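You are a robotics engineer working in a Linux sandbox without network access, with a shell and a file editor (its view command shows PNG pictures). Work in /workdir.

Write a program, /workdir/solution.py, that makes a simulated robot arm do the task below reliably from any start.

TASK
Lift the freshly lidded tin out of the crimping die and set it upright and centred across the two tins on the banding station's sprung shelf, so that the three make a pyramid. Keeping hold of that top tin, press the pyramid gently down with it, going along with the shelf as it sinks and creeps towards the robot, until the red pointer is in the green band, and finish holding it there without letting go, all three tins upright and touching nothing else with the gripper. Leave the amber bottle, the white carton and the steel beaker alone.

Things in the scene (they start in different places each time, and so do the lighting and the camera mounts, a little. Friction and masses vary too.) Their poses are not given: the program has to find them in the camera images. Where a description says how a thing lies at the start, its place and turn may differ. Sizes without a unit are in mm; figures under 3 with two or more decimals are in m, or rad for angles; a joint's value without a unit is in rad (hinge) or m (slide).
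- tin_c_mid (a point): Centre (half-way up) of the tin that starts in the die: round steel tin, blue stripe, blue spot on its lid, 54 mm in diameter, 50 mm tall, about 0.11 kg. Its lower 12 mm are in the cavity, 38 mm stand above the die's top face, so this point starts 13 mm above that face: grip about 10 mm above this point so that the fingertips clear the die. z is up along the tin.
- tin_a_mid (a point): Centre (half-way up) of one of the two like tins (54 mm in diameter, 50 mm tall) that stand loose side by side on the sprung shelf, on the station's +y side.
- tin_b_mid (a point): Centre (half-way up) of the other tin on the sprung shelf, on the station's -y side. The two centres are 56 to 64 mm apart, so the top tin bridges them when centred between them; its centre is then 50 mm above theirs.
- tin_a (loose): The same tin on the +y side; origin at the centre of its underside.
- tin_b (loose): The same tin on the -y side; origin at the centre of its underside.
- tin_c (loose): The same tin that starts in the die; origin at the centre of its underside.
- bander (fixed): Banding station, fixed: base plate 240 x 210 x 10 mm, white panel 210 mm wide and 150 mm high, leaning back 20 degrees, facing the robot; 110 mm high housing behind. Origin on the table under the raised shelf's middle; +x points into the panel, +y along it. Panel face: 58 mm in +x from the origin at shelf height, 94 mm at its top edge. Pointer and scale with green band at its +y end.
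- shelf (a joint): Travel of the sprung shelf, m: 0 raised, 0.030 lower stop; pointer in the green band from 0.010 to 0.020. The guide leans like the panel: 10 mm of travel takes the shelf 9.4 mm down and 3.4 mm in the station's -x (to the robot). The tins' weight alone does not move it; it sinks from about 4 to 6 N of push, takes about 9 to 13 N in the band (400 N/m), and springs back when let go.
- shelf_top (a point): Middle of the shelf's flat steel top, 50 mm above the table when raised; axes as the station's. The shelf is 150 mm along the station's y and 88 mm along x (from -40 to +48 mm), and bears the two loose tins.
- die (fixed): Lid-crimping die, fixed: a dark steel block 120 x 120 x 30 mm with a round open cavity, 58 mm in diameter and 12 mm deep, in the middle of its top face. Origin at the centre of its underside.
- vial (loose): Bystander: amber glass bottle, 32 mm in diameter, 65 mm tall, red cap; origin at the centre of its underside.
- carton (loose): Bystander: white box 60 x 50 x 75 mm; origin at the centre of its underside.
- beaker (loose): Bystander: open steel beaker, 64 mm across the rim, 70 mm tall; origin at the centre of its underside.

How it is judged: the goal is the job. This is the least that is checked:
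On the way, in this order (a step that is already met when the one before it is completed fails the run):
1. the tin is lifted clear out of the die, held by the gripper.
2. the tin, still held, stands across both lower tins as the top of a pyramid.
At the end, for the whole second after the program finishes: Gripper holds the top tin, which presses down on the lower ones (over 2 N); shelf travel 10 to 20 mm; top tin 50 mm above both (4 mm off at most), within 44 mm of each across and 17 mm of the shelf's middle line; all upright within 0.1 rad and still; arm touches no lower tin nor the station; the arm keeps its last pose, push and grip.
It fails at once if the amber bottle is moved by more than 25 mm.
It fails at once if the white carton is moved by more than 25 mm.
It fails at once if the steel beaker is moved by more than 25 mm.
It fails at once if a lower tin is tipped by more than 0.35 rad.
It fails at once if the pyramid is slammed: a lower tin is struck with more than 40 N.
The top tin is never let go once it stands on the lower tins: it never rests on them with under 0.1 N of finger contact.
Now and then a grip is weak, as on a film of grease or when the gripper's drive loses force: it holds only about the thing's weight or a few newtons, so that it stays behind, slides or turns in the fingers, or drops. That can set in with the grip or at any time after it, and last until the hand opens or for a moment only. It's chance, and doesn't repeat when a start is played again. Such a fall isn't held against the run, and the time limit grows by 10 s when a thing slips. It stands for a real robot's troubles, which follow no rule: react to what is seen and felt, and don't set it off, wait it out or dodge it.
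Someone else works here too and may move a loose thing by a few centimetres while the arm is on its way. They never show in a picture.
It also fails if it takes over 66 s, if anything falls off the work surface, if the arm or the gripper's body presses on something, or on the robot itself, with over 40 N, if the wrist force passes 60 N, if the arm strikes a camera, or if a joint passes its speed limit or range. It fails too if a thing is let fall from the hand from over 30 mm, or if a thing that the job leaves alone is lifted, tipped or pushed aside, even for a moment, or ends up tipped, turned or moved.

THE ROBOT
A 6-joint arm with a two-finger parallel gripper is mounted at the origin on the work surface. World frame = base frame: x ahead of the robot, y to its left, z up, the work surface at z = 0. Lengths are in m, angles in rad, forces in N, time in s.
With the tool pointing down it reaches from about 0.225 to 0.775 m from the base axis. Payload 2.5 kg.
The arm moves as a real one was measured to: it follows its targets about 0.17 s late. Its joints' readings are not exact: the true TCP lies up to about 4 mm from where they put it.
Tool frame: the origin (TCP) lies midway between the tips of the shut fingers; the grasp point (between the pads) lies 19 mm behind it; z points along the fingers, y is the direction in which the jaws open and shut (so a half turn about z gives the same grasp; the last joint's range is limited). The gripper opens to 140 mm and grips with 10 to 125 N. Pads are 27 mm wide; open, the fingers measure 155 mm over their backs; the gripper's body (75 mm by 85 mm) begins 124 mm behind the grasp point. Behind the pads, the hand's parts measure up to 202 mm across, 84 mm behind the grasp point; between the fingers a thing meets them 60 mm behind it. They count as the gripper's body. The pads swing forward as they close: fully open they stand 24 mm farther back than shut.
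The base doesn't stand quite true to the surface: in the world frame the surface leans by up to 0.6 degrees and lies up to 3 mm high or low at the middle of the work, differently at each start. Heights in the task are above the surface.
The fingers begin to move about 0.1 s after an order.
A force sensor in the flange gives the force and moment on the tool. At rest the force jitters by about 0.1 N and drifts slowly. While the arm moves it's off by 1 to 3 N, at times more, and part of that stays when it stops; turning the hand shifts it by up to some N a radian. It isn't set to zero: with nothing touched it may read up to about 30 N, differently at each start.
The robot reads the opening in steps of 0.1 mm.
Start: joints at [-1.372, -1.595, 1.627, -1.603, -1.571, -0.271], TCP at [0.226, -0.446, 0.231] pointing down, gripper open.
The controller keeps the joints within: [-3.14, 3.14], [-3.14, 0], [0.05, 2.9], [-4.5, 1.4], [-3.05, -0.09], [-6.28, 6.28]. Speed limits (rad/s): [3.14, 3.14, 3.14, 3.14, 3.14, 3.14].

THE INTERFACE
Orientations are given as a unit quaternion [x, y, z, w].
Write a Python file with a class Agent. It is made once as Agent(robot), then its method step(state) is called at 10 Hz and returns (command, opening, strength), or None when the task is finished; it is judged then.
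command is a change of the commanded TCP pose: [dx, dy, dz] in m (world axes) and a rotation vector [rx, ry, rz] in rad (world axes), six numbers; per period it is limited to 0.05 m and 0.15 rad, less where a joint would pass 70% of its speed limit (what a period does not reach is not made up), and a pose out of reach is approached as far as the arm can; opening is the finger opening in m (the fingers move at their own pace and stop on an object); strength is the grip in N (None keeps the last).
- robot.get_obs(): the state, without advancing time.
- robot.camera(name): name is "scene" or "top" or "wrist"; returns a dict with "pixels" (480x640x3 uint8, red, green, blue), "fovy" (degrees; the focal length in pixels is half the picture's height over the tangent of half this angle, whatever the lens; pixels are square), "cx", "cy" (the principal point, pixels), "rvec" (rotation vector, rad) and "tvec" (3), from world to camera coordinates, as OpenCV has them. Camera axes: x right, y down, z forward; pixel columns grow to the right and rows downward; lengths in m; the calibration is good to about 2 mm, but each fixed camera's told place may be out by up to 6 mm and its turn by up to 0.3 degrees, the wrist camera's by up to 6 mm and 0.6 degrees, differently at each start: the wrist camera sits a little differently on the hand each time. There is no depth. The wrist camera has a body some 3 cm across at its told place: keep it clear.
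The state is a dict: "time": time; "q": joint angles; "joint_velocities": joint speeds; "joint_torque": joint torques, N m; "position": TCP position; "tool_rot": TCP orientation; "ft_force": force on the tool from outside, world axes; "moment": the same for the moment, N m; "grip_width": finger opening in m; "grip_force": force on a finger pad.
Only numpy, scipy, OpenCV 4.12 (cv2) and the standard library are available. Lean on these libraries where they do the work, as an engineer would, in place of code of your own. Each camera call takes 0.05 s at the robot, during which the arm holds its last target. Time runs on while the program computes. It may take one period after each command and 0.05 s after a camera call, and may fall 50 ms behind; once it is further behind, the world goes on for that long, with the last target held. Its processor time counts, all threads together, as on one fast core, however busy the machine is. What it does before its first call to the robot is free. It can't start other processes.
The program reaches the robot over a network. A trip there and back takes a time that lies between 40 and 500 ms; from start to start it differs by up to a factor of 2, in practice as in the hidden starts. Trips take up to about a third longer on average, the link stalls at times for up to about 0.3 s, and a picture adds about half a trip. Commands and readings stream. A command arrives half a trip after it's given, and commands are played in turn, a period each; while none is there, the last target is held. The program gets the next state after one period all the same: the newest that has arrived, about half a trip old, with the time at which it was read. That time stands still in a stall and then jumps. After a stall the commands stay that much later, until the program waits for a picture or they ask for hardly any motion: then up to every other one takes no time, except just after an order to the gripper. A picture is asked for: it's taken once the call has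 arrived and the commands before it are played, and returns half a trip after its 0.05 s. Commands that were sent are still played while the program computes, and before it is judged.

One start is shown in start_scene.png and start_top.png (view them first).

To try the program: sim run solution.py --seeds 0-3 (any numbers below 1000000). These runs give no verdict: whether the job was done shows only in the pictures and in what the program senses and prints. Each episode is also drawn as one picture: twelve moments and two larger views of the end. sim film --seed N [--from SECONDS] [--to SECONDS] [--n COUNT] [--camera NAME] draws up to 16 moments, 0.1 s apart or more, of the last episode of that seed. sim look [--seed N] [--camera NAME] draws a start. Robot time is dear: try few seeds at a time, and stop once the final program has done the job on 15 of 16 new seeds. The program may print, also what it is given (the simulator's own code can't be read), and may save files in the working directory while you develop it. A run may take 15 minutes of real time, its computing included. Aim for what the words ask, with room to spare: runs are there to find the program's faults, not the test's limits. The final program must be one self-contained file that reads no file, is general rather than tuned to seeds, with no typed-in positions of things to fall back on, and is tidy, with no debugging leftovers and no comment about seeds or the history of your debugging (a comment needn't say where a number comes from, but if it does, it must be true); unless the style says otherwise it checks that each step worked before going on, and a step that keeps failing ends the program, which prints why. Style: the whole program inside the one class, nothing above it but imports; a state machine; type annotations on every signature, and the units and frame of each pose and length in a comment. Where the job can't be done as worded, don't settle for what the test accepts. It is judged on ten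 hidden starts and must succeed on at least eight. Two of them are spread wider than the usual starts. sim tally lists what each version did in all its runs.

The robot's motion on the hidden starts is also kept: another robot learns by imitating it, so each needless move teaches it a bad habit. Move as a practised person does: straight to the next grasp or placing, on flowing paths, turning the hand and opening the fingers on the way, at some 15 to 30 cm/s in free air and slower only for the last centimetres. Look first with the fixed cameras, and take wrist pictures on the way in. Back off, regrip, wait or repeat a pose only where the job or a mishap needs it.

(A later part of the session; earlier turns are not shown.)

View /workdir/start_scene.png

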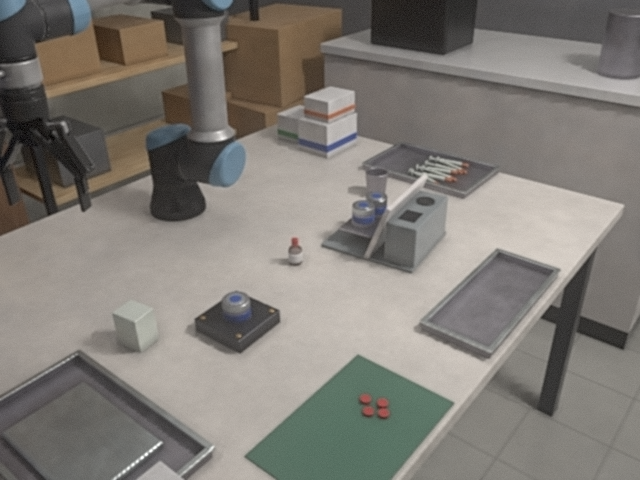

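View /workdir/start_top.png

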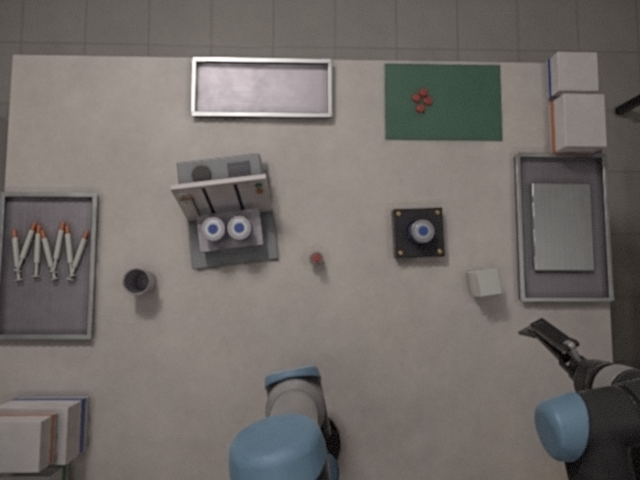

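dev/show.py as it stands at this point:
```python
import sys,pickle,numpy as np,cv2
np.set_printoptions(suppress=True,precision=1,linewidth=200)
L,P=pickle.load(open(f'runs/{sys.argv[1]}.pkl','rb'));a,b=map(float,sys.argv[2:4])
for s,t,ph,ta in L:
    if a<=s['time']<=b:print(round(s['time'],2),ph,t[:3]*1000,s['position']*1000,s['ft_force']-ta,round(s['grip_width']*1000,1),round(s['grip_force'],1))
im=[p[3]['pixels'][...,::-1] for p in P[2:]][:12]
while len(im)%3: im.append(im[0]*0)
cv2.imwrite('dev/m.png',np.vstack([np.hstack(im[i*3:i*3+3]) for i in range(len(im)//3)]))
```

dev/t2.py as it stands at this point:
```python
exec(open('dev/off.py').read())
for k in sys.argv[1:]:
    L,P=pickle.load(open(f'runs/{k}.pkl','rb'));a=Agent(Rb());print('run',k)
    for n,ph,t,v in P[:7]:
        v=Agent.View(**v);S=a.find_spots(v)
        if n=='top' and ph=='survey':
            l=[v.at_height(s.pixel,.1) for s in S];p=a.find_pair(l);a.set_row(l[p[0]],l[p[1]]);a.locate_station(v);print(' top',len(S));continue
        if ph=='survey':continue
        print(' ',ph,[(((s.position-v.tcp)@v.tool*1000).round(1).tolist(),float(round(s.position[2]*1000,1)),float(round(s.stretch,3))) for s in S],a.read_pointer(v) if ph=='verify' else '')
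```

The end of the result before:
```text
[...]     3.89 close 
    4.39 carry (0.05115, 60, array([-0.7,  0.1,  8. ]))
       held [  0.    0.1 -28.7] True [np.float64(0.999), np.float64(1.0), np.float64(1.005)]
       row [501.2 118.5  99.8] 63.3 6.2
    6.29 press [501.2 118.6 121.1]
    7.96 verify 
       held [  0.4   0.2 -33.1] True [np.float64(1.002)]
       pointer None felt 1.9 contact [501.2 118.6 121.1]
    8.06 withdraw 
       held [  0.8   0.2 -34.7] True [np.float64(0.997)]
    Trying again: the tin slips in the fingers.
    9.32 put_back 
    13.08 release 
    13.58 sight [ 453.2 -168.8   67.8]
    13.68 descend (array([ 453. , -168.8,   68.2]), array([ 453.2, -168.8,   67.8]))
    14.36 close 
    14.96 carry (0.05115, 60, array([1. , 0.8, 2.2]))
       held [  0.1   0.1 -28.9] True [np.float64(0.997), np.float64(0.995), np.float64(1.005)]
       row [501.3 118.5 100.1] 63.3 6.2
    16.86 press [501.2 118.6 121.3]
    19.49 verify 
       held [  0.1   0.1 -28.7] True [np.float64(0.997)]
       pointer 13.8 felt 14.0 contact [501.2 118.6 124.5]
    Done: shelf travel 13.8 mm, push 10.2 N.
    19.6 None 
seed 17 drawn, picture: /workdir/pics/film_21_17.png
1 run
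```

```bash
cd /workdir; python3 dev/show.py 15 4 15.7 | awk 'NR<60||NR%5==0'; cat > dev/t4.py <<'E'
exec(open('dev/off.py').read())
for k in sys.argv[1:]:
    L,P=pickle.load(open(f'runs/{k}.pkl','rb'));a=Agent(Rb());print('run',k)
    for n,ph,t,v in P[2:7]:
        v=Agent.View(**v);S=a.find_spots(v)
        print(' ',ph,v.tcp*1000,[(s.pixel.round().tolist(),(s.position*1000).round(1).tolist(),float(round(s.stretch,3))) for s in S])
E
python3 dev/t4.py 15
```

View /workdir/dev/m.png

```text
4.08 close [ 477.3 -332.4   34.6] [ 477.3 -332.4   35.1] [-0.3 -0.2  0.1] 90.0 0.0
4.18 close [ 477.3 -332.4   34.6] [ 477.3 -332.4   34.8] [-0.6 -0.1 -0.1] 78.0 0.0
4.29 carry [ 477.3 -332.4   38.6] [ 477.3 -332.5   34.7] [-6.2  3.9 27.9] 51.8 43.4
4.38 carry [ 477.3 -332.4   46.2] [ 477.6 -332.8   35.2] [-0.4 -0.5  5.8] 51.1 60.5
4.48 carry [ 477.3 -332.4   60.6] [ 477.6 -332.8   35.2] [-0.4 -0.6  6.1] 51.1 60.5
4.58 carry [ 477.3 -332.4   80.7] [ 477.6 -332.7   35.2] [-0.1 -1.2  4.4] 51.1 60.6
4.69 carry [ 477.5 -330.5  105.9] [ 477.2 -332.3   36.2] [ 0.2 -0.5 -1.6] 51.1 60.0
4.78 carry [ 478.1 -321.1  130. ] [ 477.2 -332.3   40.2] [ 0.7  0.1 -2.2] 51.1 60.0
4.89 carry [ 479.4 -303.1  146.2] [ 477.2 -332.3   49.9] [ 1.4 -0.6 -2. ] 51.1 60.0
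4.99 carry [ 481.2 -278.2  154. ] [ 477.3 -332.4   64.8] [ 0.3 -1.1 -2.2] 51.1 60.0
5.08 carry [ 483.  -251.9  155. ] [ 477.5 -331.9   83.2] [-0.1 -1.9 -0.6] 51.1 60.0
5.18 carry [ 484.9 -225.5  155. ] [ 478.  -328.   106.3] [ 0.7 -1.8 -1.6] 51.1 60.0
5.29 carry [ 486.8 -199.2  155. ] [ 479.  -316.3  129. ] [-0.1 -2.   0.1] 51.1 60.0
5.38 carry [ 488.6 -172.8  155. ] [ 480.3 -299.7  142.7] [ 0.2 -2.8  0.8] 51.1 60.0
5.49 carry [ 490.5 -146.4  155. ] [ 482.1 -274.5  151.1] [ 0.1 -1.4 -0.4] 51.1 60.0
5.58 carry [ 492.4 -120.1  155. ] [ 483.8 -251.1  153.7] [ 0.1 -1.1 -1.9] 51.1 60.0
5.69 carry [494.2 -93.7 155. ] [ 485.8 -222.8  154.7] [ 0.2 -1.1 -1.4] 51.1 60.0
5.79 carry [496.1 -67.3 155. ] [ 487.6 -196.5  154.9] [ 0.3 -0.4 -1.4] 51.1 60.0
5.89 carry [498.  -40.9 155. ] [ 489.5 -170.2  155. ] [ 0.6 -1.  -0.8] 51.1 60.0
5.98 carry [499.8 -14.6 155. ] [ 491.2 -146.   155. ] [ 0.2 -0.6 -1.9] 51.1 60.0
6.08 carry [501.7  11.8 155. ] [ 493.1 -119.7  155. ] [ 0.1 -0.5 -0.5] 51.1 60.0
6.18 carry [503.6  38.2 155. ] [494.9 -93.3 155. ] [ 0.1 -1.1  0.1] 51.1 60.0
6.28 carry [505.4  64.5 155. ] [496.7 -69.2 155. ] [ 1.  -1.3  0.9] 51.1 60.0
6.38 carry [507.3  90.9 155. ] [498.7 -40.7 154.9] [-0.8 -1.5 -1. ] 51.1 60.0
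6.49 carry [509.2 117.3 155. ] [500.7 -12.1 154.9] [ 0.3 -1.6 -1.6] 51.1 60.0
6.58 carry [511.  143.7 155. ] [502.2   9.8 155. ] [-1.3 -0.3 -1. ] 51.1 60.0
6.68 carry [512.8 168.9 155. ] [504.3  38.3 154.9] [ 0.1 -1.1 -0.4] 51.1 60.0
6.78 carry [514.3 189.  155. ] [506.   62.5 155. ] [-1.5 -0.3 -1.3] 51.1 60.0
6.88 carry [515.3 203.3 155. ] [508.  91. 155.] [-0.1 -0.7 -0.3] 51.1 60.0
6.99 carry [515.8 211.  155. ] [510.  119.5 155. ] [-0.7 -0.4 -0.4] 51.1 60.0
7.08 carry [516.1 214.9 155. ] [511.5 141.1 155. ] [ 0.1 -1.   0. ] 51.1 60.0
7.19 press [518.1 214.4 154. ] [513.3 168.8 155. ] [ 1.   0.2 -0.9] 51.1 60.0
7.69 verify [518.1 214.4 154. ] [516.  214.3 154.9] [-0.1 -0.  -0.1] 52.6 26.5
7.79 withdraw [518.1 214.4 155.7] [516.  214.7 154.9] [-0.2 -0.1 -0.4] 52.6 26.5
8.3 withdraw [518.1 214.4 159. ] [518.  214.4 153.9] [-0.5  0.2 -0. ] 52.6 26.5
8.39 withdraw [518.1 214.4 162.3] [518.  214.4 153.9] [-0.2 -0.1  0.4] 52.6 26.5
8.49 withdraw [518.1 214.4 164. ] [518.  214.4 153.9] [ 0.2  0.3 -0. ] 52.6 26.5
8.61 withdraw [518.1 214.4 164. ] [518.  214.4 154.6] [-0.3  0.6 -0.3] 52.6 26.5
8.7 withdraw [518.1 214.4 164. ] [518.  214.4 156.4] [-0.7  0.3 -0.9] 52.6 26.5
8.79 withdraw [518.1 214.4 164. ] [518.  214.4 158.9] [ 0.3  0.1 -0.4] 52.6 26.5
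8.91 withdraw [518.1 214.4 164. ] [518.1 214.4 162. ] [-0.4  0.5 -0.5] 52.6 26.5
9.0 withdraw [518.1 214.4 164. ] [518.1 214.4 163.2] [ 0.3  0.2 -0.2] 52.6 26.5
9.11 put_back [518.  212.7 160.9] [518.1 214.4 163.7] [ 0.3  0.2 -0.9] 52.6 26.5
9.62 put_back [517.5 206.  158.1] [518.  214.4 163.9] [ 0.  -0.1  0.2] 52.6 26.5
9.72 put_back [516.4 191.9 156.4] [518.  214.4 163.9] [ 0.1  0.  -0.2] 52.6 26.5
9.81 put_back [514.9 171.8 155.4] [518.1 214.3 163.9] [ 0.  -0.   0.1] 52.6 26.5
9.92 put_back [513.  146.5 155. ] [518.  213.6 162.7] [0.3 0.7 0.1] 52.6 26.5
10.03 put_back [511.  120.1 155. ] [517.7 209.8 160.2] [0.2 1.2 0.6] 52.6 26.5
10.12 put_back [509.   93.7 155. ] [517.1 201.7 158.1] [-0.6  0.8  0.5] 52.6 26.5
10.22 put_back [507.   67.3 155. ] [516.1 187.1 156.5] [-0.4 -0.5  0. ] 52.6 26.5
10.32 put_back [505.  41. 155.] [514.8 166.8 155.6] [-0.1 -0.6 -0.9] 52.6 26.5
10.42 put_back [503.   14.6 155. ] [513.2 142.9 155.2] [ 0.3 -0.4 -0.4] 52.6 26.5
10.52 put_back [501.  -11.8 155. ] [511.4 118.4 155.1] [-0.3 -1.   0.9] 52.6 26.5
10.62 put_back [499.  -38.2 155. ] [509.5  92.8 155. ] [-0.2  0.  -0.9] 52.6 26.5
10.72 put_back [497.  -64.5 155. ] [507.6  66.7 155. ] [0.5 0.5 0. ] 52.6 26.5
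10.82 put_back [495.  -90.9 155. ] [505.6  40.5 155. ] [ 0.4 -0.2  0.4] 52.6 26.5
10.92 put_back [ 492.9 -117.3  155. ] [503.6  14.2 155. ] [0.6 0.2 0.1] 52.6 26.5
11.02 put_back [ 490.9 -143.7  155. ] [501.6 -12.2 155. ] [-0.4  0.9 -0.3] 52.6 26.5
11.12 put_back [ 488.9 -170.   155. ] [499.6 -38.5 154.9] [-0.9 -0.   0.2] 52.6 26.5
11.22 put_back [ 486.9 -196.4  155. ] [497.6 -64.8 155. ] [-0.5  0.1  0.9] 52.6 26.5
11.72 put_back [ 477.6 -319.4  131.7] [ 487.6 -196.6  155. ] [-0.5 -1.2 -0.2] 52.6 26.5
12.22 put_back [ 476.7 -332.    53.8] [ 478.5 -316.2  127.8] [ 0.5 -1.   1.2] 52.6 26.5
12.72 put_back [ 476.7 -332.    43.6] [ 476.6 -331.8   55.1] [ 1.8  0.7 -1.7] 52.6 26.5
13.22 put_back [ 476.7 -332.    33.8] [ 476.6 -331.9   43.5] [ 1.3  0.7 -0.5] 52.6 26.5
13.72 put_back [ 476.7 -332.    33.8] [ 476.7 -332.1   34.6] [0.2 1.2 2.1] 52.7 26.2
14.22 release [ 476.7 -332.    33.8] [ 476.7 -332.    33.9] [ 0.2  0.7 -0.3] 66.7 0.0
15.12 close [ 476.9 -332.6   35.1] [ 476.7 -332.    33.8] [ 0.2 -0.  -0.7] 90.0 0.0
15.62 carry [ 476.9 -332.6   39.1] [ 477.2 -332.9   35.6] [ 1.  -0.2  3.9] 51.1 60.4
run 15
  sight [ 474.52 -332.63  111.91] [([293.0, 253.0], [477.3, -332.4, 63.6], 0.999)]
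  carry [515.41 204.34 154.91] [([285.0, 290.0], [516.2, 203.8, 185.0], 0.993), ([320.0, 206.0], [547.2, 173.8, 92.7], 1.015), ([242.0, 206.0], [565.2, 234.8, 96.5], 0.986)]
  verify [517.23 214.55 154.35] [([285.0, 290.0], [518.0, 214.0, 184.4], 0.993), ([334.0, 205.0], [547.8, 172.5, 97.5], 1.0), ([256.0, 205.0], [565.2, 233.6, 96.4], 1.016)]
  withdraw [518.05 214.36 163.92] [([285.0, 290.0], [518.7, 214.0, 193.7], 0.994), ([334.0, 204.0], [547.5, 172.6, 97.1], 1.001), ([258.0, 204.0], [565.0, 233.7, 96.6], 1.01)]
  sight [ 476.66 -332.     33.8 ] [([286.0, 291.0], [476.9, -332.6, 64.1], 1.004)]
```

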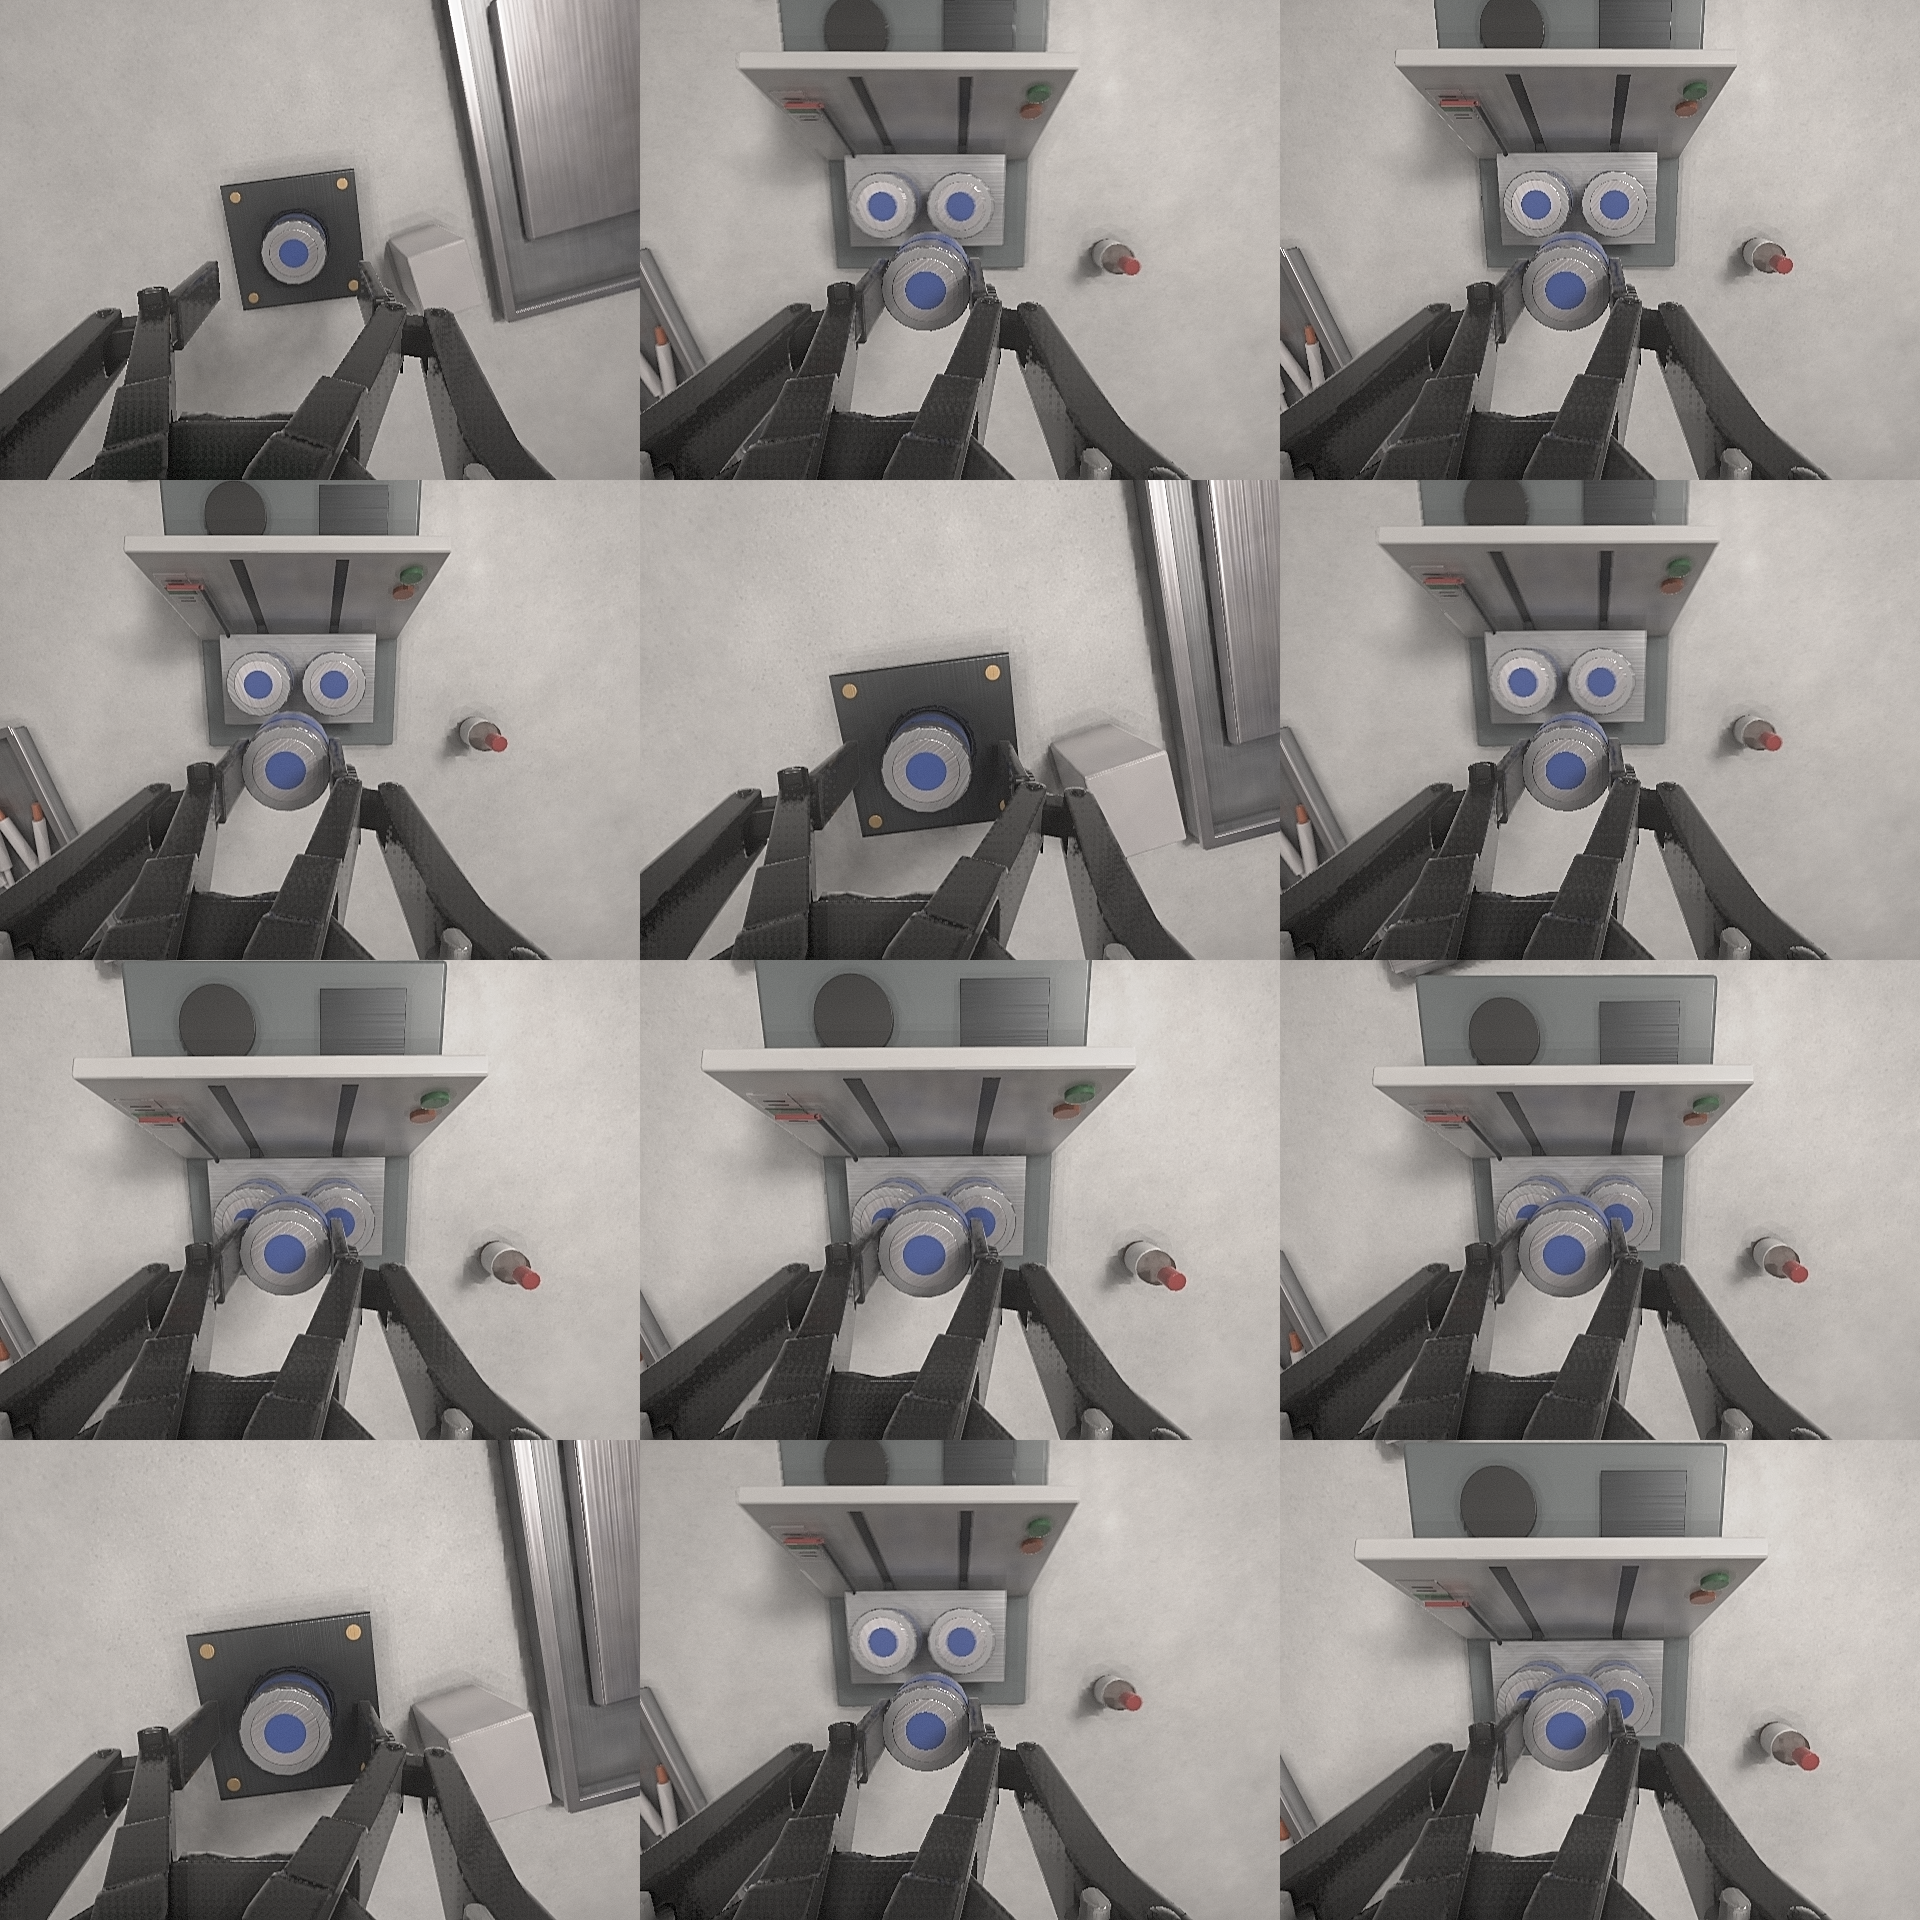

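```bash
cd /workdir; cat > dev/t5.py <<'E'
exec(open('dev/off.py').read())
from itertools import combinations
for k in range(0,18):
    L,P=pickle.load(open(f'runs/{k}.pkl','rb'));a=Agent(Rb())
    v=Agent.View(**P[2][3]);a.lid=min((s.position for s in a.find_spots(v)),key=lambda p:np.linalg.norm(p[:2]-v.tcp[:2]))
    red,green,blue=a.channels(v)
    brass = ((red - blue > 0.25 * red + 10.0) & (green > 0.7 * red)).astype(np.uint8)
    _,_,st,m=cv2.connectedComponentsWithStats(brass);S=v.at_height(m[1:][st[1:,4]>20],a.lid[2]-.038)
    print(k,st[1:,4][st[1:,4]>20],[(round(np.linalg.norm(p-q)*1000),((p+q)/2-a.lid)[:2]*1000) for p,q in combinations(S,2) if .125<np.linalg.norm(p-q)<.15],(a.find_seat(v)-a.lid)*1000)
E
python3 dev/t5.py
```

```text
0 [27] [] [0. 0. 0.]
1 [22] [] [0. 0. 0.]
2 [26 22] [] [0. 0. 0.]
3 [31 29 22 24] [(135, array([-0.33,  0.77])), (136, array([-0.46,  1.01]))] [0. 0. 0.]
4 [26 75 22] [] [0. 0. 0.]
5 [26] [] [0. 0. 0.]
6 [35 28] [] [0. 0. 0.]
7 [27 29 23 22] [(136, array([-0.42, -0.56])), (136, array([-0.42, -0.42]))] [0. 0. 0.]
8 [] [] [0. 0. 0.]
9 [] [] [0. 0. 0.]
10 [31] [] [0. 0. 0.]
11 [22] [] [0. 0. 0.]
12 [33 37 23 26] [(135, array([-0.53,  0.75]))] [0. 0. 0.]
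13 [] [] [0. 0. 0.]
14 [] [] [0. 0. 0.]
15 [28 21] [] [0. 0. 0.]
16 [24] [] [0. 0. 0.]
17 [35 37 28 26] [(136, array([-0.17,  1.49])), (136, array([-0.38,  1.45]))] [0. 0. 0.]
```

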